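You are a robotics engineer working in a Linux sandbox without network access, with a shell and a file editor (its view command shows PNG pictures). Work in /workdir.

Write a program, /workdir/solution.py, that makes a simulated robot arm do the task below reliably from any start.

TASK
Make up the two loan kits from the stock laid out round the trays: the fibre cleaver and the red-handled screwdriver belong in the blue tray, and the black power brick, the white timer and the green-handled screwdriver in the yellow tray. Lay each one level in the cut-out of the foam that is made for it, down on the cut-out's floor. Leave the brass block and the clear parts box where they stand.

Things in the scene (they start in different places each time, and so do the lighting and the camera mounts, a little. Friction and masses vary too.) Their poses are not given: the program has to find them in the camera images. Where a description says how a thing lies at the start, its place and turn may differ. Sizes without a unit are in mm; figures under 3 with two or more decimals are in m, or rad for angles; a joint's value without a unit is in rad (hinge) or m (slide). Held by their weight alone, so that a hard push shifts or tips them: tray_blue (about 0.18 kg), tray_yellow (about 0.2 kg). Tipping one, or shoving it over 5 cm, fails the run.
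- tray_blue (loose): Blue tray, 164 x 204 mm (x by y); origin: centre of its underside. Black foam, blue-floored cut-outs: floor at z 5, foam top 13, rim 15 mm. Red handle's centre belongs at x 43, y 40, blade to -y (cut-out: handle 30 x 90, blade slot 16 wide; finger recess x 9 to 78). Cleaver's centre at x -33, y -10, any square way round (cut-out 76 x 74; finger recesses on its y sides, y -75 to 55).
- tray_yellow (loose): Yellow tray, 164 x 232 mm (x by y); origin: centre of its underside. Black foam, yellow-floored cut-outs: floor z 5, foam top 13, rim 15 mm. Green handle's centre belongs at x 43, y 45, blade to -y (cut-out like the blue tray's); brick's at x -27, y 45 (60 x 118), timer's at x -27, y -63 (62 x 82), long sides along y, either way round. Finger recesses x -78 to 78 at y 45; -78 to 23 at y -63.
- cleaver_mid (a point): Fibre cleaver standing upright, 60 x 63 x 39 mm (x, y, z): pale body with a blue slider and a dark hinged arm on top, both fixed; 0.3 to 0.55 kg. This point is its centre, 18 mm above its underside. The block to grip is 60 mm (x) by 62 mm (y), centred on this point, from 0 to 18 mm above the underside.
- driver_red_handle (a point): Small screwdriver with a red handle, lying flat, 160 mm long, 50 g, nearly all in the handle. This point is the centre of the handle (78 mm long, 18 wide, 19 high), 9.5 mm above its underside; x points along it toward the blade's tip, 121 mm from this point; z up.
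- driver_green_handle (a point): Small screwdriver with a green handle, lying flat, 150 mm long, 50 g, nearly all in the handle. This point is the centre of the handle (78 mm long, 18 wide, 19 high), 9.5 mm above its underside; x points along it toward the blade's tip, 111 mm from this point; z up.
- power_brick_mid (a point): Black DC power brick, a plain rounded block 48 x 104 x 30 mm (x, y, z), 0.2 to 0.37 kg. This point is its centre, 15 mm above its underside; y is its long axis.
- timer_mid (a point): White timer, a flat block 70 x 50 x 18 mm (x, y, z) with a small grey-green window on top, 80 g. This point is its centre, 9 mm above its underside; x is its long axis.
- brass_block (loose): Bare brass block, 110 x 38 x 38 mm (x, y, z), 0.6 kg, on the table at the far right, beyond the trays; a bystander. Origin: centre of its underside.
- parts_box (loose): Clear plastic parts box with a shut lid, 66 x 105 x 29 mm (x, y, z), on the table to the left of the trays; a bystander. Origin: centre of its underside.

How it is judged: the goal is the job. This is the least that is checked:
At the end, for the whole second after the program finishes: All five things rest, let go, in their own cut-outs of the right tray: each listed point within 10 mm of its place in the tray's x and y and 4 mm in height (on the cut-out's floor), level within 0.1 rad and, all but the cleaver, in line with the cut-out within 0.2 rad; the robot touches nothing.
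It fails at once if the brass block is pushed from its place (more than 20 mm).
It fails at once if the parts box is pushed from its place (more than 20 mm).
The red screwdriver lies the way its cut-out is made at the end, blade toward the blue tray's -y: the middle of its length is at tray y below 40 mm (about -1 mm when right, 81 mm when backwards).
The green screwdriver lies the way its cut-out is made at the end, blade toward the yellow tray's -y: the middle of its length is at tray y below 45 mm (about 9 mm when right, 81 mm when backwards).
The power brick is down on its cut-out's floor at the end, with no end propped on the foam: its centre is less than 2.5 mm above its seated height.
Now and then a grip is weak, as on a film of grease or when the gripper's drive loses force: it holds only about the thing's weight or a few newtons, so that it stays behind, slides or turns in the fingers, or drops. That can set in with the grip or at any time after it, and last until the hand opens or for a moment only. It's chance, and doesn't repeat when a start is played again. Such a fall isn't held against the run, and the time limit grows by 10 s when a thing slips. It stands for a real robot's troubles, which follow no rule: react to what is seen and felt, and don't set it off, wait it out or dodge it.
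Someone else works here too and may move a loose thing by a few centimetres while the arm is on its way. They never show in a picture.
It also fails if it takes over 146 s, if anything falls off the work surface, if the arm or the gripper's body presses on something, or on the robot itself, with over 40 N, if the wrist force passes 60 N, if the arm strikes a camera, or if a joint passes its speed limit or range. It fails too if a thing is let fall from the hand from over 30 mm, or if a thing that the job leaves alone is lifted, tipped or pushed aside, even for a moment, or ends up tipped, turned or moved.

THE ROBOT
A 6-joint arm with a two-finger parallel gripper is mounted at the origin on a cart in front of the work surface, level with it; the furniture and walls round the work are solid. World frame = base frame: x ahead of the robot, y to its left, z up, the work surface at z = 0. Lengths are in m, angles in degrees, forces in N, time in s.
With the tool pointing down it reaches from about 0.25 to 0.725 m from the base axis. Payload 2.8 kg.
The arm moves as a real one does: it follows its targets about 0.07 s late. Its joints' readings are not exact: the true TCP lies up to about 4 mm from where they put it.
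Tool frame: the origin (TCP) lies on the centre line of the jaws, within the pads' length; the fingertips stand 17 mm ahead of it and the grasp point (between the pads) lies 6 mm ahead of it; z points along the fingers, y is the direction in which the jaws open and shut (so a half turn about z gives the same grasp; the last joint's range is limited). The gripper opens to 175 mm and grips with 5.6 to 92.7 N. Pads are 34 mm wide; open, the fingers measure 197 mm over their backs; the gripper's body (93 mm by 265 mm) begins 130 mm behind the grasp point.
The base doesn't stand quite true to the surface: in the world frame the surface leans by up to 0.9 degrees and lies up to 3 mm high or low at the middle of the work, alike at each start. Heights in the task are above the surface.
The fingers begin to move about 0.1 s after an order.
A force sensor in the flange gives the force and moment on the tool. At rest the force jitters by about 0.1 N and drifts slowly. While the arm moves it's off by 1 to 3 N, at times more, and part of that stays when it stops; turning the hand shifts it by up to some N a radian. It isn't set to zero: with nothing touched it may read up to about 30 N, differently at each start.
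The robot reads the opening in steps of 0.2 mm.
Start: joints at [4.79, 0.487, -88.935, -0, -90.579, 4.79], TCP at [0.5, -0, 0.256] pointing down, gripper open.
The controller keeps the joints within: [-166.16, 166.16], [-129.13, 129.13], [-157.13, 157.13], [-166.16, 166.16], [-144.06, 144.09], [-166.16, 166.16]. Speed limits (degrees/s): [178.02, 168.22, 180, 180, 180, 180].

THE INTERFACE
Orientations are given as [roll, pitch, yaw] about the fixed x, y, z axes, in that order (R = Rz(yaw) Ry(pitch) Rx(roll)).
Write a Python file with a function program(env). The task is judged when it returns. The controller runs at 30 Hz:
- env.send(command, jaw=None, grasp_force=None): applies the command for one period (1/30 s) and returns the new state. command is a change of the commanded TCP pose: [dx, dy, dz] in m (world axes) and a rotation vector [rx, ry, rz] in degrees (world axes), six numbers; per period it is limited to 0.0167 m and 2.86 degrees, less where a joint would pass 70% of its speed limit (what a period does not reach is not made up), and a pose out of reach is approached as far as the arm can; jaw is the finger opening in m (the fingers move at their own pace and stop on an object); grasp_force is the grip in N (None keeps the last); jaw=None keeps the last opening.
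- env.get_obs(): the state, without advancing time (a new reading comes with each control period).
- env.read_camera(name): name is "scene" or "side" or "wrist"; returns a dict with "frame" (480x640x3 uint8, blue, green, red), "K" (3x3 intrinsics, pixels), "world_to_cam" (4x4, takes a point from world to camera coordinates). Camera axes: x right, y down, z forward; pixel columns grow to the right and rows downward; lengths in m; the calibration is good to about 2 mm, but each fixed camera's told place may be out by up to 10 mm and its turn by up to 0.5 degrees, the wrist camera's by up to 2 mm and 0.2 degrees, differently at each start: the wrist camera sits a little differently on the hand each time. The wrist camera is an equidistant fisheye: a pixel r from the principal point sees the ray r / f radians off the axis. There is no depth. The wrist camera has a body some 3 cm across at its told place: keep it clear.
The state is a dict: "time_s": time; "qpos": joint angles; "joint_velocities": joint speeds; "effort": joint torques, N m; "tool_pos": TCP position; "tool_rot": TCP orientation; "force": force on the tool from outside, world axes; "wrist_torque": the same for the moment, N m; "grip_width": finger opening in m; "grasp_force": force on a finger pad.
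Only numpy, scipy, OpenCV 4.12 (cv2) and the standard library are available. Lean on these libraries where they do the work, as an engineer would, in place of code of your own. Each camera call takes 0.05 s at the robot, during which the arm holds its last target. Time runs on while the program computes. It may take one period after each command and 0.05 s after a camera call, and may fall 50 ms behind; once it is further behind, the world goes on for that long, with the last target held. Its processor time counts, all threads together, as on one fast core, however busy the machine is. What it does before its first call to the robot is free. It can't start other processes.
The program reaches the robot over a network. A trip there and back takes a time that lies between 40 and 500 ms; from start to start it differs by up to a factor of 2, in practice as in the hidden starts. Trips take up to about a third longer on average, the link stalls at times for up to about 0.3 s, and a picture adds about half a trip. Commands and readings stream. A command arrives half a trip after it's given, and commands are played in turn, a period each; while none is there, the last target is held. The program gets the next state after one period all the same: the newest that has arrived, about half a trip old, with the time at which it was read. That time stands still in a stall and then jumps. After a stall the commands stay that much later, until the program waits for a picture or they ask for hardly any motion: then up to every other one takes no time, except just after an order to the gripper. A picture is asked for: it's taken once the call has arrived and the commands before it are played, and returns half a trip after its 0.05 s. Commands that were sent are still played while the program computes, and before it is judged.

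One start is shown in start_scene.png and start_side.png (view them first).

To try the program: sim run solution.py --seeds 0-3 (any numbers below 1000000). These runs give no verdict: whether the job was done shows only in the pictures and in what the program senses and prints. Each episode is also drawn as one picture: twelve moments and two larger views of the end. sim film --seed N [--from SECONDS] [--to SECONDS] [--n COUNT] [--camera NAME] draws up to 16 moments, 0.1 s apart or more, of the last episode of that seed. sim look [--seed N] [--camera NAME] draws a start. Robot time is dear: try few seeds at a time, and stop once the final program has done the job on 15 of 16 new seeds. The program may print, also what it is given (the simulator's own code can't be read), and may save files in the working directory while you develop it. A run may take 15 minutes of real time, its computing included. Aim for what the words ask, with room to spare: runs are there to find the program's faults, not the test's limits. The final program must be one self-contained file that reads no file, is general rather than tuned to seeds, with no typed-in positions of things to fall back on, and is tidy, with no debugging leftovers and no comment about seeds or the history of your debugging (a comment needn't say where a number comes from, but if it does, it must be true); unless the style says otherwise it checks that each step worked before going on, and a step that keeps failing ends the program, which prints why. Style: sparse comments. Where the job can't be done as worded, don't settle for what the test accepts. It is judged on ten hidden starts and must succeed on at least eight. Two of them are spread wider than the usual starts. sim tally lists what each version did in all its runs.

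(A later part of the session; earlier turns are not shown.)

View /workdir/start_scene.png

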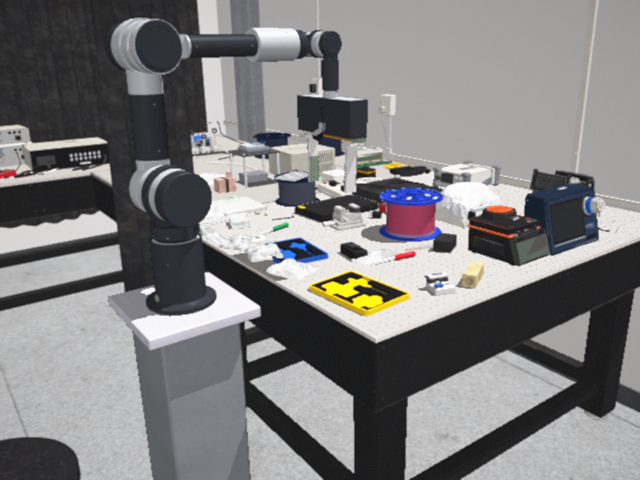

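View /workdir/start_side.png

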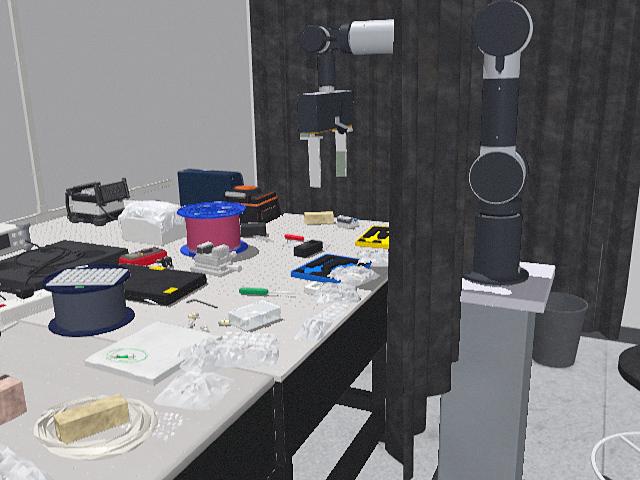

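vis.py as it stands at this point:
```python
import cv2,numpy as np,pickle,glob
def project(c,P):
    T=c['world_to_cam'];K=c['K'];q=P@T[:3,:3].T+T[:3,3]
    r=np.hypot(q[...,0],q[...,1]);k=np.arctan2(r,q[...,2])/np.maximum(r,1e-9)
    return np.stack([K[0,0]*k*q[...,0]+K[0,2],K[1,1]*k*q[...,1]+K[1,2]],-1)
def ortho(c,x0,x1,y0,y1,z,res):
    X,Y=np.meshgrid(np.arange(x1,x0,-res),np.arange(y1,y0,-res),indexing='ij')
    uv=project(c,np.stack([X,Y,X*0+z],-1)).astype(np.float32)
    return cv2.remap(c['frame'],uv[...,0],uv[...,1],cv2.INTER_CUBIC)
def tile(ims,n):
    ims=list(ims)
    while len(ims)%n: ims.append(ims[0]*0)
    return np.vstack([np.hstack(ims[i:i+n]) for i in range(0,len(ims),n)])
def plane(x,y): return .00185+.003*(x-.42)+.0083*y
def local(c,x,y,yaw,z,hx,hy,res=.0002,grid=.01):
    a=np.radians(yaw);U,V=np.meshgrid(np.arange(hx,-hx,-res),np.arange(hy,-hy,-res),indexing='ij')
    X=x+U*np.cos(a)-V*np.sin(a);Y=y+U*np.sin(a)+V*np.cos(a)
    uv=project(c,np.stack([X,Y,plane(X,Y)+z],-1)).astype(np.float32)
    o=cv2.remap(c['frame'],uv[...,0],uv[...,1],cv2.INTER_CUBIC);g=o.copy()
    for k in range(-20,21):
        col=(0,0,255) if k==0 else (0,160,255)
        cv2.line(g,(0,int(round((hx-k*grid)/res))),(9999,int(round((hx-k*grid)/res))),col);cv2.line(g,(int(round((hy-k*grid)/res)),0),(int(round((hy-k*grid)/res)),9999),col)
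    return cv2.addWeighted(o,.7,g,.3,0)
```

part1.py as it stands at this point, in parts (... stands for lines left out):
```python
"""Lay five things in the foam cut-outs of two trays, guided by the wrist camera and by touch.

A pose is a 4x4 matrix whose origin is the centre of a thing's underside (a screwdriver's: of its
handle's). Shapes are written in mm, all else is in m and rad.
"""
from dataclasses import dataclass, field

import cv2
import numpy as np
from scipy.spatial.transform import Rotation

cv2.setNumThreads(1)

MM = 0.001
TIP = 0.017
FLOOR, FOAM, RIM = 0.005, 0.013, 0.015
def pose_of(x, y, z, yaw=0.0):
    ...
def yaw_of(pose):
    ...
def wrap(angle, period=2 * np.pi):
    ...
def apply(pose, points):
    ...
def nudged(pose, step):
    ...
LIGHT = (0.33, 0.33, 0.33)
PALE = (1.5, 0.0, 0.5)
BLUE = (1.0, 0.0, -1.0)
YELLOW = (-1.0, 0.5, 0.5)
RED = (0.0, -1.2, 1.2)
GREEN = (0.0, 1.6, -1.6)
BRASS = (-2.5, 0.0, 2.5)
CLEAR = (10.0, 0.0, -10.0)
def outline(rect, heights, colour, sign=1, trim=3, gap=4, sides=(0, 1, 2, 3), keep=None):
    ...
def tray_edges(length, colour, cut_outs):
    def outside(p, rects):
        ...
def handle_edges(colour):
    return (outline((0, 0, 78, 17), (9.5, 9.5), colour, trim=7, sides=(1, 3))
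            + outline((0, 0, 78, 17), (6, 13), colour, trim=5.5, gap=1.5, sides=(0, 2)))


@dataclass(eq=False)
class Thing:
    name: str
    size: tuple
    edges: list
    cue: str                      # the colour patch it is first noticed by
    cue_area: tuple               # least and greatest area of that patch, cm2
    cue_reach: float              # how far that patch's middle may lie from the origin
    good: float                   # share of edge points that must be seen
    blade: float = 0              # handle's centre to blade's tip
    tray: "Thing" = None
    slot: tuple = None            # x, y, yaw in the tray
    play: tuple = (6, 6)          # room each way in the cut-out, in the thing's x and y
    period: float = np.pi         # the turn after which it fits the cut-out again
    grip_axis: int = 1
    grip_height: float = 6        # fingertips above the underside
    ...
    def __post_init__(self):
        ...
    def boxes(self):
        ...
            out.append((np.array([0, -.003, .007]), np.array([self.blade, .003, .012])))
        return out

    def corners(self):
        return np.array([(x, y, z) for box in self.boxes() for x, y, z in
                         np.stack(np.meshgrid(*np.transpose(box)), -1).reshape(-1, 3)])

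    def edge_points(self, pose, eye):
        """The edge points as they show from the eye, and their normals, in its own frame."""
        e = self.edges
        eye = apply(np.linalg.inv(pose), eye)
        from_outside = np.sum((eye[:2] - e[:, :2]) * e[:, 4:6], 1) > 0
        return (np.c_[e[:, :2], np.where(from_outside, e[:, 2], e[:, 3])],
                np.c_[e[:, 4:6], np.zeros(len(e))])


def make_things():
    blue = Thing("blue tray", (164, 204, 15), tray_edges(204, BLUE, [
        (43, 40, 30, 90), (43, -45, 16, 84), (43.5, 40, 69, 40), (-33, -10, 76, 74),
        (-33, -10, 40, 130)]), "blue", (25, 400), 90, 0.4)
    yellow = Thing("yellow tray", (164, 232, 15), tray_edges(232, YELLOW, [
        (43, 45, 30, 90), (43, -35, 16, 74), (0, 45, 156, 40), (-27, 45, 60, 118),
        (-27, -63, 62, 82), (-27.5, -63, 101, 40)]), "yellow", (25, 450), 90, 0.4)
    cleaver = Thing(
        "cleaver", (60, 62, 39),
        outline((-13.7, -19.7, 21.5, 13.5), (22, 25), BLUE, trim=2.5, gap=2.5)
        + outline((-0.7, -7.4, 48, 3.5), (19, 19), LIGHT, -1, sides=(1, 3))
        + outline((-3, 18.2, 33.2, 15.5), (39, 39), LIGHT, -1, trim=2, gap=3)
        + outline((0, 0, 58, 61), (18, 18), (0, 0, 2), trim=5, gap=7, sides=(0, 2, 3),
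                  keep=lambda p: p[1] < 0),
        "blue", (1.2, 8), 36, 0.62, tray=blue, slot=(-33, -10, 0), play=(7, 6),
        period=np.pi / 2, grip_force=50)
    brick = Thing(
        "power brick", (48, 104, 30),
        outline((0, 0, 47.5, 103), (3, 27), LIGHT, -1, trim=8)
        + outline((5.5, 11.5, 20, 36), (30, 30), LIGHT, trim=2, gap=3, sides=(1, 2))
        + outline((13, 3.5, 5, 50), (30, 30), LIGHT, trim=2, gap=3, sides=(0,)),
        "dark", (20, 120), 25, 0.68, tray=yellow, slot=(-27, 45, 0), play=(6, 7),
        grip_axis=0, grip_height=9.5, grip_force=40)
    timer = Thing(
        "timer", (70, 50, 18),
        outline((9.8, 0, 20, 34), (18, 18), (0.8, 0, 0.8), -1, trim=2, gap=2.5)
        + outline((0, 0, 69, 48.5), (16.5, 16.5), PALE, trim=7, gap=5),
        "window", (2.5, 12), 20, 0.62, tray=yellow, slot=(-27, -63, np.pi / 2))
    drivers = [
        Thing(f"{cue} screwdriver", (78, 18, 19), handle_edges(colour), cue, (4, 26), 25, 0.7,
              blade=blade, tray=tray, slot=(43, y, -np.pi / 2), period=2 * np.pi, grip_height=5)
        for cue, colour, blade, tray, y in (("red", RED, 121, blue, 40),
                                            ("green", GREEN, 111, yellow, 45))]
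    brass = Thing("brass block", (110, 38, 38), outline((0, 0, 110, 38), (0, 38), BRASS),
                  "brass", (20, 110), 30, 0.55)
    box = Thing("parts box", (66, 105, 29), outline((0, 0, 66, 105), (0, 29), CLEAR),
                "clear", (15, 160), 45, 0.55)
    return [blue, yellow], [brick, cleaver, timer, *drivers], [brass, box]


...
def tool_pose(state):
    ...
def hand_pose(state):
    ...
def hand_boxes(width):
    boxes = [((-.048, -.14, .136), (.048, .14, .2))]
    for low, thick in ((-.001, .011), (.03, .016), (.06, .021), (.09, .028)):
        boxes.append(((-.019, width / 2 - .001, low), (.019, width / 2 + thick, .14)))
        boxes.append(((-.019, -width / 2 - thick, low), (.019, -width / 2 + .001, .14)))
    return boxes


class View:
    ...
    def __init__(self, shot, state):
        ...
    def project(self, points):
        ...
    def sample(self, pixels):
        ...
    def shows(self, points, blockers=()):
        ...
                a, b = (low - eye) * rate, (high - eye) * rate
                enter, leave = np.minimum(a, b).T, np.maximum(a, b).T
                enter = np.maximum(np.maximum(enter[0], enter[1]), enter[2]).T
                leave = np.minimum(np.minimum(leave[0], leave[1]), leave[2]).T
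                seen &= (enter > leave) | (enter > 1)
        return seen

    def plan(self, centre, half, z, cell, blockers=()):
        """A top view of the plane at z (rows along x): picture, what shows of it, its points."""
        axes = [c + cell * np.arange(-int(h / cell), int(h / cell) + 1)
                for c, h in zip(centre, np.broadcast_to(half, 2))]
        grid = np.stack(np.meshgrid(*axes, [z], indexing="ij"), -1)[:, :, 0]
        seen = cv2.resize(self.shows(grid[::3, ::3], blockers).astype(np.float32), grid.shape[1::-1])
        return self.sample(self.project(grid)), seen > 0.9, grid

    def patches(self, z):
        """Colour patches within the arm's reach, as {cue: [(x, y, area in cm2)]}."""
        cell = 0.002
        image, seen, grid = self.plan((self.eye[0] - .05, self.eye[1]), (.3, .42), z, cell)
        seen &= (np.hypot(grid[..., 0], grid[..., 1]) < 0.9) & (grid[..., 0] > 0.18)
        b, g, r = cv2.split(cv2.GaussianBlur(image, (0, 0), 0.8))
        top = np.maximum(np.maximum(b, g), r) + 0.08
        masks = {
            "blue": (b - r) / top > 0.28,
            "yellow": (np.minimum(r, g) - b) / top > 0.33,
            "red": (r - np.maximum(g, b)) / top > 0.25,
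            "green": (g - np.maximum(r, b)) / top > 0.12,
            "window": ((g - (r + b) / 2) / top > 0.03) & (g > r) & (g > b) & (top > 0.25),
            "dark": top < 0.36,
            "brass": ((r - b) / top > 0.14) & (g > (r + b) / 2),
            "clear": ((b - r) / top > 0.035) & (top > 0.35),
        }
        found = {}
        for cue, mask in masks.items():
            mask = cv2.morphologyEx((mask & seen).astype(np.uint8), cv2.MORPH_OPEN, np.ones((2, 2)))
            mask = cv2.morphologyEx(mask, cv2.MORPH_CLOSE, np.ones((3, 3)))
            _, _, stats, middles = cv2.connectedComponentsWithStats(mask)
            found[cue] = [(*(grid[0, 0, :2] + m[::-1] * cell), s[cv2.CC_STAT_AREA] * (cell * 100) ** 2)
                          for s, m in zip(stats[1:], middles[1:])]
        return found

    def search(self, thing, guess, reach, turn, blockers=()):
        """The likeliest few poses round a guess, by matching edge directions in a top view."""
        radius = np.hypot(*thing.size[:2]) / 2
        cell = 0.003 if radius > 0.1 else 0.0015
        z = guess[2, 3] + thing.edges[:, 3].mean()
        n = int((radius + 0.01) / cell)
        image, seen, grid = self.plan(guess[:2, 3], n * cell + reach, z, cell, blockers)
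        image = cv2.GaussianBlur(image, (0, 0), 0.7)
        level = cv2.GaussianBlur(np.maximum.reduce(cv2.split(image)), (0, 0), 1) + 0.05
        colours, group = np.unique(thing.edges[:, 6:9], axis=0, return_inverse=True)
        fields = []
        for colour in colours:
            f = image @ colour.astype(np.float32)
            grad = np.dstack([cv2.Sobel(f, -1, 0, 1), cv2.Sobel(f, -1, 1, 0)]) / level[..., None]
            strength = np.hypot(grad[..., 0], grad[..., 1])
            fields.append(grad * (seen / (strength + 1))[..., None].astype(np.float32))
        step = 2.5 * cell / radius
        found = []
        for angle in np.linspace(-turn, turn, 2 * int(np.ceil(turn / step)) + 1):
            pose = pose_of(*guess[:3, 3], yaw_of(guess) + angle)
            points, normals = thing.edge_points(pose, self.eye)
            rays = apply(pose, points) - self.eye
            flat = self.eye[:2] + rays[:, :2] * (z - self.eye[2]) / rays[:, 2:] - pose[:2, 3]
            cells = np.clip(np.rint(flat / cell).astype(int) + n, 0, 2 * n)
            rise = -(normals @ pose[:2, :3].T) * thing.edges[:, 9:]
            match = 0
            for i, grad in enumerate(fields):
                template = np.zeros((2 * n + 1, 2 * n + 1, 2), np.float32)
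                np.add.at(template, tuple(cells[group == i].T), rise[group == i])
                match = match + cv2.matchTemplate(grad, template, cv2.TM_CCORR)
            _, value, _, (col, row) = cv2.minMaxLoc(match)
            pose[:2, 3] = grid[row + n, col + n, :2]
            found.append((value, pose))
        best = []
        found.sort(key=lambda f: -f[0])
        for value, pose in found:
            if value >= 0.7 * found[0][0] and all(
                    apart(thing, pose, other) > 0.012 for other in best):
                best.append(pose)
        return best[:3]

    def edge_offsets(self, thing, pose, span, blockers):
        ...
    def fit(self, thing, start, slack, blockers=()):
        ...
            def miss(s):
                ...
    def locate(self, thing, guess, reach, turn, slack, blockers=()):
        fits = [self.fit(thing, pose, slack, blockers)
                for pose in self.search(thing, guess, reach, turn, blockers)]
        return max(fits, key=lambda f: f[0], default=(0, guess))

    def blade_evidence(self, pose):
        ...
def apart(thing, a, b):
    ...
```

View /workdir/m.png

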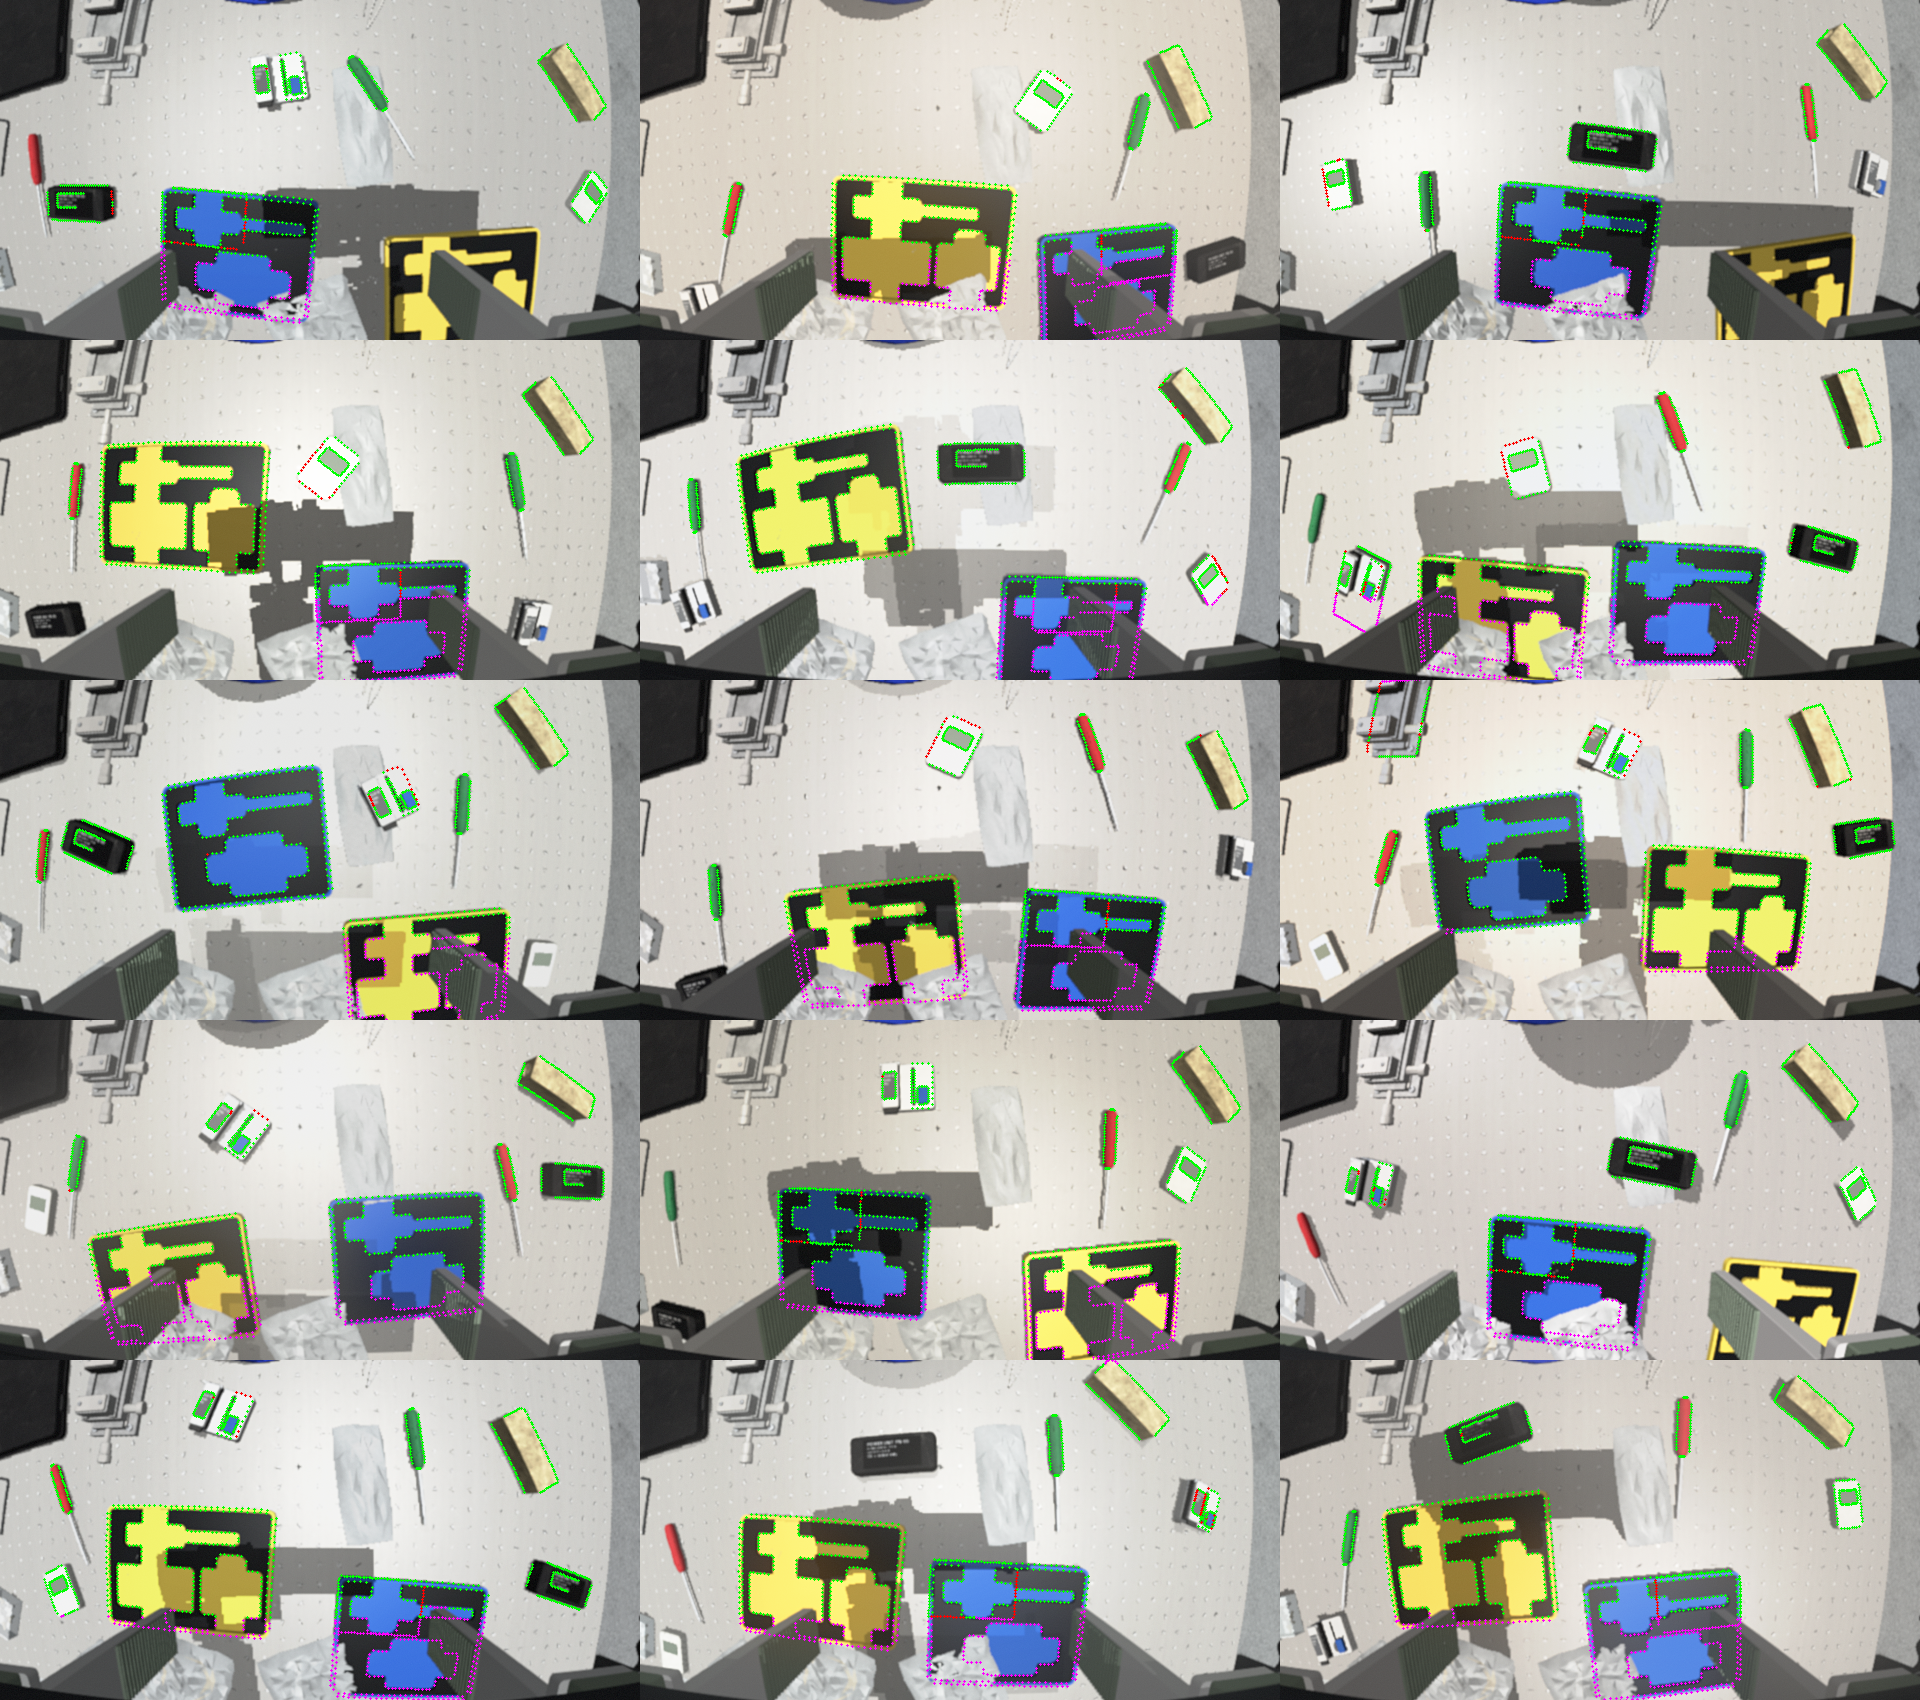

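```bash
cd /workdir; python - <<'E'
s=open('part1.py').read()
s=s.replace('''    boxes = [((-.048, -.14, .136), (.048, .14, .2))]
    for low, thick in ((-.001, .011), (.03, .016), (.06, .021), (.09, .028)):
        boxes.append(((-.019, width / 2 - .001, low), (.019, width / 2 + thick, .14)))
        boxes.append(((-.019, -width / 2 - thick, low), (.019, -width / 2 + .001, .14)))
''','''    boxes = [((-.048, -.14, .184), (.048, .14, .22))]
    for half, low, thick in ((.019, -.001, .011), (.019, .03, .017), (.02, .07, .025), (.03, .13, .07)):
        boxes.append(((-half, width / 2 - .001, low), (half, width / 2 + thick, .19)))
        boxes.append(((-half, -width / 2 - thick, low), (half, -width / 2 + .001, .19)))
''')
s=s.replace("def plan(self, centre, half, z, cell, blockers=()):","def top_view(self, centre, half, z, cell):").replace("self.plan(","self.top_view(")
s=s.replace("grid[::3, ::3], blockers)","grid[::3, ::3])").replace("reach, z, cell, blockers)","reach, z, cell)")
s=s.replace("def search(self, thing, guess, reach, turn, blockers=()):","def search(self, thing, guess, reach, turn):").replace("self.search(thing, guess, reach, turn, blockers)","self.search(thing, guess, reach, turn)")
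s=s.replace("cell = 0.003 if radius > 0.1 else 0.0015","cell = min(radius / 24, 0.004)")
s=s.replace('''        masks = {
            "blue": (b - r) / top > 0.28,
            "yellow": (np.minimum(r, g) - b) / top > 0.33,
            "red": (r - np.maximum(g, b)) / top > 0.25,
            "green": (g - np.maximum(r, b)) / top > 0.12,
            "window": ((g - (r + b) / 2) / top > 0.03) & (g > r) & (g > b) & (top > 0.25),
            "dark": top < 0.36,
            "brass": ((r - b) / top > 0.14) & (g > (r + b) / 2),
            "clear": ((b - r) / top > 0.035) & (top > 0.35),
        }
        found = {}
        for cue, mask in masks.items():
''','''        masks = [
            ("blue", (b - r) / top > 0.28),
            ("yellow", (np.minimum(r, g) - b) / top > 0.33),
            ("red", (r - np.maximum(g, b)) / top > 0.25),
            ("green", (g - np.maximum(r, b)) / top > 0.12),
            ("window", ((g - (r + b) / 2) / top > 0.03) & (g > r) & (g > b) & (top > 0.25)),
            ("window", ((g - (r + b) / 2) / top > 0.018) & (g > r) & (g > b) & (top > 0.25)),
            ("dark", top < 0.32),
            ("dark", top < 0.52),
            ("brass", ((r - b) / top > 0.14) & (g > (r + b) / 2)),
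            ("clear", ((b - r) / top > 0.035) & (top > 0.35)),
        ]
        found = {}
        for cue, mask in masks:
''')
s=s.replace('''            found[cue] = [(*(grid[0, 0, :2] + m[::-1] * cell), s[cv2.CC_STAT_AREA] * (cell * 100) ** 2)
                          for s, m in zip(stats[1:], middles[1:])]
''','''            found.setdefault(cue, []).extend(
                (grid[0, 0, :2] + middle[::-1] * cell, stat[cv2.CC_STAT_AREA] * (cell * 100) ** 2)
                for stat, middle in zip(stats[1:], middles[1:]))
''').replace("[(x, y, area in cm2)]","[(middle, area in cm2)]").replace("(.3, .42)","(.3, .46)")
s=s.replace("    grip_axis: int = 1\n","    recess: float = np.pi / 2     # the hand's yaw in the tray when the fingers fit their recesses\n    grip_axis: int = 1\n").replace("period=np.pi / 2, grip_force=50","period=np.pi / 2, recess=0, grip_force=50")
s=s.replace('''    def edge_points(self''','''    def distance(self, xy):
        """How far points on the table lie outside its outline (negative inside)."""
        flat = np.linalg.inv(pose_of(*self.pose[:3, 3], yaw_of(self.pose)))
        local = np.atleast_2d(xy) @ flat[:2, :2].T + flat[:2, 3]
        return min(np.maximum(low[:2] - local, local - high[:2]).max(1).min()
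                   for low, high in self.boxes())

    def edge_points(self''')
s=s.replace('''        return np.array([(x, y, z) for box in self.boxes() for x, y, z in
                         np.stack(np.meshgrid(*np.transpose(box)), -1).reshape(-1, 3)])''','''        return np.array([corner for box in self.boxes() for corner in product(*zip(*box))])''').replace("from dataclasses import dataclass, field\n","from dataclasses import dataclass, field\nfrom itertools import product\n")
open('part1.py','w').write(s)
E
cat > part2.py <<'E'


# ---------------------------------------------------------------- motion

RATE = 30
SPEED, ACCELERATION, TURN_RATE, WRIST_RATE = 0.44, 1.3, np.radians(80), np.radians(105)
LEAD = 0.0012            # contact is about 21 N/mm stiff, so this bounds a touch to some 25 N
LIGHTEST_GRIP = 5.6


class Failure(Exception):
    pass


def wrist_angle(xy, yaw):
    """The last joint's angle when the hand points down at xy with this yaw."""
    return np.arctan2(xy[1], xy[0]) + np.arcsin(0.042 / np.hypot(*xy[:2])) - yaw


def within_wrist_range(xy, yaw):
    return wrist_angle(xy, 0) - wrap(wrist_angle(xy, yaw))


class Arm:
    """Moves the point between the fingertips, the hand pointing down."""

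    def __init__(self, env):
        self.env = env
        self.state = env.get_obs()
        self.yaw = 0.0
        self.held_width = self.lost_at = None
        self.sync()

    @property
    def hand(self):
        return hand_pose(self.state)

    @property
    def width(self):
        return self.state["grip_width"]

    def sync(self):
        self.pos = self.hand[:3, 3]
        self.yaw += wrap(yaw_of(self.hand) - self.yaw)

    def step(self, shift=(0, 0, 0), turn=0.0, **grip):
        self.state = self.env.send([*shift, 0, 0, np.degrees(turn)], **grip)
        self.pos = self.pos + shift
        self.yaw += turn
        if self.held_width and self.lost_at is None and self.width < self.held_width - 0.006:
            self.lost_at = self.hand

    def move(self, pos, yaw=None, **grip):
        shift = np.subtract(pos, self.pos)
        turn = 0 if yaw is None else within_wrist_range(pos, yaw) - self.yaw
        wrist = wrist_angle(pos, turn) - wrist_angle(self.pos, 0)
        length = np.linalg.norm(shift)
        duration = max(1.875 * max(length / SPEED, abs(turn) / TURN_RATE, abs(wrist) / WRIST_RATE),
                       np.sqrt(5.8 * length / ACCELERATION), np.sqrt(1.5 * abs(turn)), 0.15)
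        u = np.linspace(0, 1, int(np.ceil(duration * RATE)) + 1)
        for share in np.diff(u ** 3 * (10 - 15 * u + 6 * u * u)):
            self.step(shift * share, turn * share, **grip)
            grip = {}

    def move_z(self, z, **grip):
        self.move((*self.pos[:2], z), **grip)

    def wait(self, still, timeout):
        """Hold until still(the last four distinct readings)."""
        recent = [self.state]
        for _ in range(int(timeout * RATE)):
            self.step()
            if self.state["time_s"] > recent[-1]["time_s"]:
                recent = recent[-3:] + [self.state]
                if len(recent) == 4 and still(recent):
                    break
        return recent

    def settle(self):
        def still(recent):
            return (np.ptp([s["tool_pos"] for s in recent], axis=0).max() < 0.0003
                    and np.linalg.norm(self.hand[:3, 3] - self.pos) < 0.002
                    and abs(wrap(yaw_of(self.hand) - self.yaw)) < 0.005)

        recent = self.wait(still, 1.5)
        self.sync()
        return np.mean([s["force"][2] for s in recent])

    def look(self):
        self.settle()
        shot = self.env.read_camera("wrist")
        self.state = self.env.get_obs()
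        self.sync()
        return View(shot, self.state)

    def feel_down(self, lowest, force=3.0, rest=None):
        """Creep down until the force rises or lowest is reached. Gives whether it touched.

        The command never runs more than LEAD ahead of the last reading, however late that is.
        """
        if rest is None:
            rest = self.rest = self.settle()
        for _ in range(8 * RATE):
            z = self.hand[2, 3]
            if self.state["force"][2] - rest > force:
                self.step((0, 0, z - self.pos[2]))
                return True
            if z < lowest + 0.0004:
                break
            self.step((0, 0, np.clip(max(z - LEAD, lowest) - self.pos[2], -0.0005, 0)))
        return False

    def grip(self, jaw, force):
        before = self.width
        self.step(jaw=jaw, grasp_force=force)
        self.wait(lambda recent: np.ptp([s["grip_width"] for s in recent]) < 0.0005
                  and abs(self.width - before) > 0.001, 1.2)

    def release(self):
        self.held_width = None
        self.grip(self.width + 0.009, 25)


class Surface:
    """The table's height in the arm's readings: a plane, refined by each touch."""

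    def __init__(self):
        self.plane = np.array([0.0021, 0.003, 0.0083])      # the base's lean, measured by touch
        self.cov = np.diag([0.002, 0.004, 0.004]) ** 2

    @staticmethod
    def terms(xy):
        return np.array([1, xy[0] - 0.5, xy[1]])

    def height(self, xy):
        return self.terms(xy) @ self.plane

    def doubt(self, xy):
        return 2.5 * np.sqrt(self.terms(xy) @ self.cov @ self.terms(xy) + 0.0005 ** 2)

    def touched(self, xy, z):
        gain = self.cov @ self.terms(xy) / (self.doubt(xy) / 2.5) ** 2
        self.plane = self.plane + gain * (z - self.height(xy))
        self.cov = self.cov - np.outer(gain, self.terms(xy) @ self.cov)


# ---------------------------------------------------------------- the job

HOVER = 0.056            # clears the tallest thing, the cleaver in its tray
SURVEY = [(0.47, 0.24, 0.2), (0.47, -0.22, 0.2)]
WIDER_SURVEY = [(0.56, -0.25, 0.14), (0.36, -0.3, 0.14), (0.36, 0.0, 0.14), (0.36, 0.33, 0.14),
                (0.54, 0.33, 0.14), (0.58, 0.03, 0.14)]
FLAT, ASKEW, UNMOVED = (0.002, 0.01), (0.008, 0.15), (0.0005, 0.004)
ATTEMPTS = 5


@dataclass
class Grasp:
    cost: float
    xy: np.ndarray
    yaw: float
    axis: int
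    opening: float
    ground: float        # the highest thing the fingertips may meet


class Job:
    def __init__(self, env):
        self.trays, self.stock, self.bystanders = make_things()
        self.things = self.trays + self.stock + self.bystanders
        self.arm = Arm(env)
        self.surface = Surface()
        self.laid = set()
        self.handled = set()

    def say(self, text):
        print(f"{self.arm.state['time_s']:6.1f} s  {text}")

    def on_table(self, xy, yaw=0.0):
        return pose_of(*xy, self.surface.height(xy), yaw)

    def known(self, things):
        return [t for t in things if t.pose is not None]

    def travel(self, xy, yaw, height=HOVER, **grip):
        """Go to a height over xy, first rising clear of all that lies on the table."""
        clear = self.surface.height(self.arm.pos) + HOVER
        if self.arm.pos[2] < clear - 0.005:
            self.arm.move_z(clear)
        self.arm.move((*xy, self.surface.height(xy) + height), yaw, **grip)

    # ---- finding things

    def blockers(self, thing):
        return [(t.pose, t.boxes()) for t in self.known(self.stock)] if thing in self.trays else []

    def accept(self, view, thing, score, pose):
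        if thing.blade and thing not in self.laid:
            thing.blade_vote = thing.blade_vote + view.blade_evidence(pose) * pose[:2, 0]
            if thing.blade_vote @ pose[:2, 0] < 0:
                pose = pose @ pose_of(0, 0, 0, np.pi)
        thing.pose, thing.score = pose, score

    def discover(self, view, things):
        """Look for things anywhere in the picture, keeping each one's best sighting."""
        patches = view.patches(0.015)
        for thing in things:
            tried = []
            for xy, area in patches[thing.cue]:
                if thing.score > 0.9:
                    break
                if (not thing.cue_area[0] < area < thing.cue_area[1] or not self.may_lie(thing, xy)
                        or any(np.linalg.norm(xy - other) < 0.008 for other in tried)):
                    continue
                tried.append(xy)
                score, pose = view.locate(thing, self.on_table(xy), thing.cue_reach, np.pi,
                                          ASKEW if thing in self.handled else FLAT)
                if score > max(thing.good, thing.score):
                    self.accept(view, thing, score, pose)

    def may_lie(self, thing, xy):
        if thing in self.bystanders:
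            return all(t.distance(xy) > 0.005 for t in self.known(self.trays + self.stock))
        if thing in self.stock and thing not in self.handled:
            return np.hypot(*xy) < 0.82 and all(t.distance(xy) > 0 for t in self.known(self.trays))
        return np.hypot(*xy) < 0.82

    def survey(self, places, needed, stop_early):
        for place in places:
            if stop_early and all(t.pose is not None for t in needed):
                break
            self.travel(place[:2], 0, place[2], jaw=0.02)
            view = self.arm.look()
            for thing in self.known(self.stock):
                if thing.blade:
                    self.track(view, thing, 0.01)
            self.discover(view, needed)

    def track(self, view, thing, reach=0.06):
        """Update a pose from a picture. Gives whether the thing was seen."""
        guess, slack = thing.pose, ASKEW
        if thing not in self.handled:
            guess, slack = self.on_table(guess[:2, 3], yaw_of(guess)), FLAT
        score, pose = view.locate(thing, guess, reach, 0.5, slack, self.blockers(thing))
        if score < thing.good:
            return False
        moved = np.linalg.norm(pose[:2, 3] - thing.pose[:2, 3])
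        if moved > 0.012:
            self.say(f"the {thing.name} has moved by {moved / MM:.0f} mm")
        self.accept(view, thing, score, pose)
        return True

    def track_neighbours(self, view, item):
        for thing in self.known(self.things):
            if (thing is not item and thing not in self.laid and thing.distance(item.pose[:2, 3]) < 0.12
                    and view.shows(apply(thing.pose, thing.corners()[1:8:2])).sum() >= 3
                    and view.fit(thing, thing.pose, FLAT, self.blockers(thing))[0] < thing.good):
                self.track(view, thing, 0.05)

    def find_again(self, thing):
        """Look for a thing from higher up where it was last known, then all over the table."""
        last = thing.pose
        xy = last[:2, 3]
        self.travel(xy - 0.06 * xy / np.hypot(*xy), np.arctan2(xy[1], xy[0]), 0.12, jaw=0.17)
        view = self.arm.look()
        for tray in self.trays:
            if tray is not thing and tray.distance(xy) < 0.1:
                self.track(view, tray)
        thing.pose, thing.score = None, 0
        thing.blade_vote = 0.1 * last[:2, 0]
        self.discover(view, [thing])
        if thing.score < 0.9 and thing in self.stock:
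            for height in (0, FOAM):
                guess = self.on_table(xy) @ pose_of(0, 0, height)
                score, pose = view.locate(thing, guess, 0.09, np.pi, ASKEW)
                if score > max(thing.good, thing.score):
                    self.accept(view, thing, score, pose)
        self.survey(sorted(WIDER_SURVEY, key=lambda p: np.linalg.norm(p[:2] - xy)), [thing], True)
        if thing.pose is None:
            raise Failure(f"cannot find the {thing.name}")

    # ---- planning

    def slot(self, item):
        x, y, yaw = item.slot
        return item.tray.pose @ pose_of(x * MM, y * MM, FLOOR, yaw)

    def plan_place(self, item, in_hand, from_yaw):
        """The hand's cheapest (cost, xy, yaw) that puts the held item over its cut-out."""
        slot, options = self.slot(item), []
        for turn in np.arange(0, 2 * np.pi - 0.01, item.period):
            yaw = yaw_of(slot) + turn - yaw_of(in_hand)
            xy = slot[:2, 3] - pose_of(0, 0, 0, yaw)[:2, :2] @ in_hand[:2, 3]
            yaw = within_wrist_range(xy, yaw)
            cost = (abs(yaw - from_yaw) + wrist_cost(xy, yaw)
                    + 3 * abs(wrap(yaw - yaw_of(item.tray.pose) - item.recess, np.pi)))
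            options.append((cost, xy, yaw))
        return min(options, key=lambda o: o[0])

    def plan_grasp(self, item, blocked=()):
        centre, base = item.pose[:2, 3], item.pose[2, 3]
        table = self.surface.height(centre)
        under = [t for t in self.trays if item in self.handled and t.distance(centre) < 0.01]
        near = [t for t in self.known(self.things)
                if t is not item and t not in under and t.distance(centre) < 0.13
                and t.pose[2, 3] + t.size[2] > base + 0.003]
        axes = [item.grip_axis] if item.blade else [item.grip_axis, 1 - item.grip_axis]
        options = []
        for axis, flip in product(axes, (0, np.pi)):
            turn = flip + (np.pi / 2 if axis == 0 else 0)
            yaw = within_wrist_range(centre, yaw_of(item.pose) + turn)
            cost = (abs(yaw - self.arm.yaw) + wrist_cost(centre, yaw) + 4 * (axis != item.grip_axis)
                    + 30 * (axis in blocked) + self.plan_place(item, pose_of(0, 0, 0, -turn), yaw)[0])
            for margin, shift in product((0.011, 0.008, 0.005), (0, -0.008, 0.008)):
                hand = pose_of(*centre, 0, yaw) @ pose_of(shift, 0, 0)
                half = item.size[axis] / 2 + margin
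                fingers = apply(hand, np.array([(x, side * (half + y), 0) for x, y, side in product(
                    np.linspace(-.017, .017, 7), (-.004, .003, .011), (-1, 1))]))[:, :2]
                gaps = [(t.distance(fingers), t.pose[2, 3] + t.size[2]) for t in near]
                room = min([gap for gap, _ in gaps] + [0.006])
                ground = max([top for gap, top in gaps if gap < 0.005]
                             + [table + RIM * bool(under)])
                crowding = 400 * (0.006 - room) + 10 * (room < 0) + 200 * (0.011 - margin + abs(shift))
                options.append(Grasp(cost + crowding, hand[:2, 3], yaw, axis, 2 * half, ground))
        return min(options, key=lambda g: g.cost)

    # ---- picking

    def line_up(self, item, blocked):
        """Hover over the item until a fresh picture shows it between the fingers."""
        grasp = self.plan_grasp(item, blocked)
        for _ in range(5):
            top = item.pose[2, 3] + item.size[2] - self.surface.height(grasp.xy)
            self.travel(grasp.xy, grasp.yaw, max(HOVER, top + 0.012), jaw=grasp.opening + 0.02)
            view = self.arm.look()
            seen = self.track(view, item)
            if seen:
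                self.track_neighbours(view, item)
            else:
                self.find_again(item)
            grasp = self.plan_grasp(item, blocked)
            if (seen and np.linalg.norm(grasp.xy - self.arm.pos[:2]) < 0.006
                    and abs(grasp.yaw - self.arm.yaw) < 0.08):
                return grasp
        raise Failure(f"cannot line up on the {item.name}")

    def pick(self, item, blocked):
        """Grip and lift. Gives the item's pose in the hand, or None if the hand is empty again."""
        arm = self.arm
        grasp = self.line_up(item, blocked)
        table, doubt = self.surface.height(grasp.xy), self.surface.doubt(grasp.xy)
        arm.move((*grasp.xy, arm.pos[2]), grasp.yaw, jaw=grasp.opening, grasp_force=25)
        arm.move_z(min(arm.pos[2], grasp.ground + doubt + 0.003))
        if not arm.feel_down(table - 0.009):
            raise Failure(f"the fingers find no table beside the {item.name}")
        touch, base = arm.hand[2, 3], item.pose[2, 3]
        if touch < table + doubt + 0.001:
            self.surface.touched(grasp.xy, touch)
            if item not in self.handled:
                base = touch
        base = max(base, self.surface.height(grasp.xy))
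        if touch > base + min(item.size[2] - 0.007, 0.02):
            self.say(f"the fingers are blocked beside the {item.name}")
            blocked.add(grasp.axis)
            return None
        arm.move_z(max(base + item.grip_height, touch + 0.001))
        arm.wait(lambda recent: abs(arm.hand[2, 3] - arm.pos[2]) < 0.001, 0.6)
        arm.grip(0, item.grip_force)
        self.handled.add(item)
        if abs(arm.width - item.size[grasp.axis]) > 0.006:
            self.say(f"the grip on the {item.name} is wrong, {arm.width / MM:.0f} mm wide")
            arm.grip(grasp.opening, 25)
            return None
        arm.held_width, arm.lost_at = arm.width, None

        view = arm.look()
        expected = item.pose.copy()
        expected[2, 3] = base
        score, pose = view.fit(item, expected, UNMOVED)
        item.pose, item.score = pose if score > 0.4 else expected, score
        in_hand = np.linalg.inv(view.hand) @ item.pose
        z = arm.pos[2]
        arm.move_z(z + self.surface.height(grasp.xy) + HOVER - base)
        firm, _ = self.check_grip(arm.look(), item, in_hand)
        if firm:
            return in_hand
        if arm.lost_at is None:
            self.say(f"the {item.name} slips in the fingers: setting it down again")
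            self.set_down(z, 0.025)
        else:
            self.say(f"the {item.name} slipped out")
        arm.release()
        return None

    def check_grip(self, view, item, in_hand):
        """Whether the item sits in the hand as before, and its pose there now."""
        if self.arm.lost_at is not None:
            return False, in_hand
        expected = view.hand @ in_hand
        score, pose = view.fit(item, expected, UNMOVED)
        if score > 0.6 * item.score and apart(item, pose, expected) < 0.002:
            return self.arm.state["grasp_force"] > 0.4 * item.grip_force, in_hand
        score, pose = view.locate(item, expected, 0.02, 0.1, ASKEW)
        return False, np.linalg.inv(view.hand) @ pose if score > item.good else in_hand

    # ---- placing

    def set_down(self, z, margin):
        """Lower the held item onto what it should meet with the fingertips at z.

        Gives how far above z the first touch came. After an early touch the grip is eased, so
        that an item that hangs low or askew is pushed level before it is let go.
        """
        arm = self.arm
        arm.move_z(min(arm.pos[2], z + margin))
        touched = arm.feel_down(z - 0.004)
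        early = arm.hand[2, 3] - z
        if touched and early > 0.004:
            arm.step(grasp_force=LIGHTEST_GRIP)
            arm.wait(lambda recent: arm.state["grasp_force"] < 8, 0.6)
            arm.feel_down(z, 12, arm.rest)
        return early if touched else None

    def place(self, item, in_hand):
        """Carry the item to its cut-out and let go. Gives whether it was felt to reach the floor."""
        arm, tray = self.arm, item.tray
        height = HOVER - in_hand[2, 3]
        back, firm, now = 0, True, in_hand
        _, xy, yaw = self.plan_place(item, in_hand, arm.yaw)
        for _ in range(5):
            self.travel(xy - back * np.array([np.cos(yaw), np.sin(yaw)]), yaw, height + back)
            view = arm.look()
            firm, now = self.check_grip(view, item, in_hand)
            if arm.lost_at is not None:
                break
            item.pose = view.hand @ now
            seen = self.track(view, tray)
            back = 0 if seen else 0.06
            _, xy, yaw = self.plan_place(item, now, arm.yaw)
            if seen and np.linalg.norm(xy - arm.pos[:2]) < 0.006 and abs(yaw - arm.yaw) < 0.05:
                break
        else:
            self.set_down(self.surface.height(arm.pos) - in_hand[2, 3], HOVER)
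            arm.release()
            raise Failure(f"cannot line up on the {tray.name}")
        early = None
        if arm.lost_at is None:
            if not firm:
                self.say(f"the {item.name} has shifted in the fingers")
            arm.move((*xy, arm.pos[2]), yaw)
            margin = FOAM - FLOOR + 0.002 + self.surface.doubt(xy) + (0 if firm else 0.02)
            early = self.set_down(self.surface.height(xy) + FLOOR - in_hand[2, 3], margin)
        if arm.lost_at is None:
            item.pose = arm.hand @ now
        else:
            self.say(f"the {item.name} slipped out")
            held = arm.lost_at @ in_hand
            item.pose = self.on_table(held[:2, 3], yaw_of(held))
        dropped = arm.lost_at is not None
        arm.release()
        if dropped:
            self.find_again(item)
        return not dropped and early is not None and early < 0.004

    def in_cut_out(self, item):
        offset = np.linalg.inv(self.slot(item)) @ item.pose
        turn = wrap(yaw_of(offset), item.period)
        sweep = np.abs(offset[:2, 3]) + abs(np.sin(turn)) * item.size[1::-1] / 2
        blade = abs(offset[1, 3] + item.blade * np.sin(turn)) if item.blade else 0
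        return (np.all(sweep < item.play + 0.001) and abs(turn) < 0.17 and blade < 0.007
                and offset[2, 3] < 0.005)

    def confirm(self, view, item, felt):
        """Whether the item is in its cut-out: as seen, or as felt where the picture cannot tell."""
        if item.tray.distance(item.pose[:2, 3]) > 0:
            return False
        guess = self.on_table(item.pose[:2, 3], yaw_of(item.pose)) @ pose_of(0, 0, FLOOR)
        score, pose = view.locate(item, guess, 0.03, 0.2, (0.003, 0.03))
        if score < 0.8 * item.good:
            return felt
        item.pose = pose
        return self.in_cut_out(item)

    def lay(self, item):
        blocked = set()
        for _ in range(ATTEMPTS):
            in_hand = self.pick(item, blocked)
            if in_hand is None:
                continue
            felt = self.place(item, in_hand)
            self.laid.add(item)
            if self.arm.pos[2] < HOVER:
                self.arm.move_z(self.surface.height(self.arm.pos) + HOVER)
                self.arm.grip(self.arm.width + 0.05, 25)
            view = self.arm.look()
            self.track(view, item.tray, 0.02)
            if self.confirm(view, item, felt):
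                self.say(f"the {item.name} is in the {item.tray.name}")
                return
            self.laid.remove(item)
            self.say(f"the {item.name} is not in its cut-out yet")
        raise Failure(f"the {item.name} is not laid after {ATTEMPTS} attempts")

    def inspect(self):
        """Look over both kits once more, and take back any item seen out of its cut-out."""
        for tray in sorted(self.trays, key=lambda t: t.distance(self.arm.pos[:2])):
            self.travel(tray.pose[:2, 3] - (0.05, 0), 0, 0.09, jaw=0.17)
            view, before = self.arm.look(), tray.pose
            self.track(view, tray)
            for item in self.stock:
                if item.tray is tray:
                    item.pose = tray.pose @ np.linalg.inv(before) @ item.pose
                    if not self.confirm(view, item, True):
                        self.say(f"the {item.name} is out of its cut-out")
                        self.laid.remove(item)

    def run(self):
        needed = self.trays + self.stock
        self.survey(SURVEY, self.things, False)
        self.survey(WIDER_SURVEY, needed, True)
        missing = [t.name for t in needed if t.pose is None]
        if missing:
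            raise Failure("cannot find the " + ", the ".join(missing))
        for _ in range(3):
            while waiting := [t for t in self.stock if t not in self.laid]:
                self.lay(min(waiting, key=lambda t: self.plan_grasp(t).cost
                             + 4 * t.distance(self.arm.pos[:2])))
            self.inspect()
            if len(self.laid) == len(self.stock):
                return
        raise Failure("the kits keep failing their inspection")


def wrist_cost(xy, yaw):
    angle = abs(wrist_angle(xy, yaw))
    return 0.5 * angle + 100 * (angle > np.radians(156))


def program(env):
    job = Job(env)
    try:
        job.run()
        job.say("both kits are made up")
    except Failure as failure:
        job.say(f"stopped: {failure}")
        job.arm.move_z(max(job.arm.pos[2], 0.08))
E
cat > hooks.py <<'E'

import pickle, time, os
REC=[];LOG=[]
_v=View.__init__
def _vi(self,shot,state):
    _v(self,shot,state); self.idx=len(REC); REC.append(dict(shot=shot,state=state,fits=[]))
View.__init__=_vi
_f=View.fit
def _fi(self,thing,start,slack,blockers=()):
    r=_f(self,thing,start,slack,blockers); REC[self.idx]['fits'].append((thing.name,start.copy(),slack,r[0],r[1].copy())); return r
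View.fit=_fi
_s=Arm.step
def _si(self,*a,**k):
    _s(self,*a,**k); LOG.append((self.pos.copy(),self.yaw,self.state))
Arm.step=_si
_cg=Job.check_grip
def _cgi(self,view,item,in_hand):
    n=len(REC[view.idx]['fits']); r=_cg(self,view,item,in_hand); f=REC[view.idx]['fits'][n:]
    if f: self.say(f"   [v{view.idx}] grip {r[0]} ref {item.score:.2f} sc {f[0][3]:.2f} d {apart(item,f[0][1],f[0][4])*1e3:.1f} inhand {np.round(r[1][:3,3]*1e3,1)} w {self.arm.width*1e3:.1f} F {self.arm.state['grasp_force']:.1f}")
    return r
Job.check_grip=_cgi
_sd=Job.set_down
def _sdi(self,z,m):
    r=_sd(self,z,m); self.say(f"   set_down early {None if r is None else round(r*1e3,1)}"); return r
Job.set_down=_sdi
_t=Surface.touched
def _ti(self,xy,z):
    print(f"            touch {np.round(xy,3)} res {(z-self.height(xy))*1e3:.1f}"); _t(self,xy,z)
Surface.touched=_ti
_c=Job.confirm
def _ci(self,view,item,felt):
    n=len(REC[view.idx]['fits']); r=_c(self,view,item,felt); f=REC[view.idx]['fits'][n:]
    o=np.linalg.inv(self.slot(item))@item.pose
    self.say(f"   [v{view.idx}] confirm {item.name} {r} felt {felt} sc {max([q[3] for q in f],default=0):.2f} tray {item.tray.score:.2f} off {np.round(o[:3,3]*1e3,1)} {np.degrees(wrap(yaw_of(o),item.period)):.1f}"); return r
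Job.confirm=_ci
_l=Job.line_up
def _li(self,item,b):
    g=_l(self,item,b); self.say(f"   [v{len(REC)-1}] {item.name} sc {item.score:.2f} at {np.round(g.xy,3)} yaw {np.degrees(g.yaw):.0f} ax {g.axis} open {g.opening*1e3:.0f} ground {g.ground*1e3:.0f} cost {g.cost:.1f} vote {np.hypot(*item.blade_vote):.2f}"); return g
Job.line_up=_li
_sv=Job.survey
def _svi(self,p,n,e):
    _sv(self,p,n,e)
    if not e: self.say(' '.join(f"{t.name[:5]} {t.score:.2f}" for t in self.things))
Job.survey=_svi
_p=program
def program(env):
    try: _p(env)
    finally:
        tag=time.strftime('%H%M%S')+f'_{os.getpid()}'; pickle.dump((REC,LOG),open(f'd/run_{tag}.pkl','wb')); print(tag)
E
cat > mk.sh <<'E'
cat part1.py part2.py > solution.py; cat solution.py hooks.py > dev.py
E
cat > show.py <<'E'
import sys,pickle,glob
from solution import *
import vis
def load(tag): return pickle.load(open(glob.glob(f'd/run_*{tag}*')[0],'rb'))
T={t.name:t for t in sum(make_things(),[])}
def pic(r,i):
    v=View(r['shot'],r['state']);img=r['shot']['frame'].copy();best={}
    for n,st,sl,sc,p in r['fits']:
        if sc>best.get(n,(0,))[0]: best[n]=(sc,p)
    for n,(sc,p) in best.items():
        t=T[n];pts,a,tg,hit,seen=v.edge_offsets(t,p,2,());uv=v.project(apply(p,pts))
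        for q,h,s in zip(uv,hit,seen): cv2.circle(img,tuple(np.int32(q+.5)),1,(0,255,0) if h else ((0,0,255) if s else (255,0,255)),-1)
    cv2.putText(img,f"{i} t={r['state']['time_s']:.1f} "+' '.join(f'{n[:3]}{b[0]:.2f}' for n,b in best.items()),(5,372),0,.5,(0,255,255),1)
    return img[:380]
if __name__=='__main__':
    R,L=load(sys.argv[1]);idx=eval(sys.argv[2])
    cv2.imwrite('m.png',vis.tile([pic(R[i],i) for i in idx if i<len(R)],3))
E
sh mk.sh; sim run dev.py --seeds 4
```

```text
seed 4: ran (39.57 s, 1.67 s of it while the program computed)
  peaks (forces smoothed over 0.04 s; joint_speed as a share of its limit): {'wrist_N': 9.36, 'joint_speed': 0.54}
  printed:
       4.8 s  blue  0.96 yello 1.00 power 0.88 cleav 0.84 timer 0.76 red s 0.98 green 0.96 brass 0.90 parts 0.92
       8.3 s     [v2] cleaver sc 0.93 at [0.443 0.39 ] yaw 15 ax 1 open 84 ground 5 cost 0.7 vote 0.00
                touch [0.443 0.39 ] res 0.2
      14.4 s     [v4] grip True ref 0.95 sc 0.96 d 0.2 inhand [ 0.4 -0.5 -6.2] w 61.8 F 50.0
      17.2 s     [v5] grip True ref 0.95 sc 0.90 d 0.3 inhand [ 0.4 -0.5 -6.2] w 61.8 F 50.0
      25.1 s     set_down early 0.1
      26.9 s     [v6] confirm cleaver True felt True sc 0.90 tray 0.94 off [-0.7 -0.4  2.3] 0.3
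      26.9 s  the cleaver is in the blue tray
      28.7 s     [v7] timer sc 0.94 at [ 0.467 -0.392] yaw 43 ax 1 open 72 ground -1 cost 2.3 vote 0.00
      37.6 s  stopped: the fingers find no table beside the timer
    081435_1698
seed 4 drawn, picture: /workdir/pics/film_3_4.png
1 run
```

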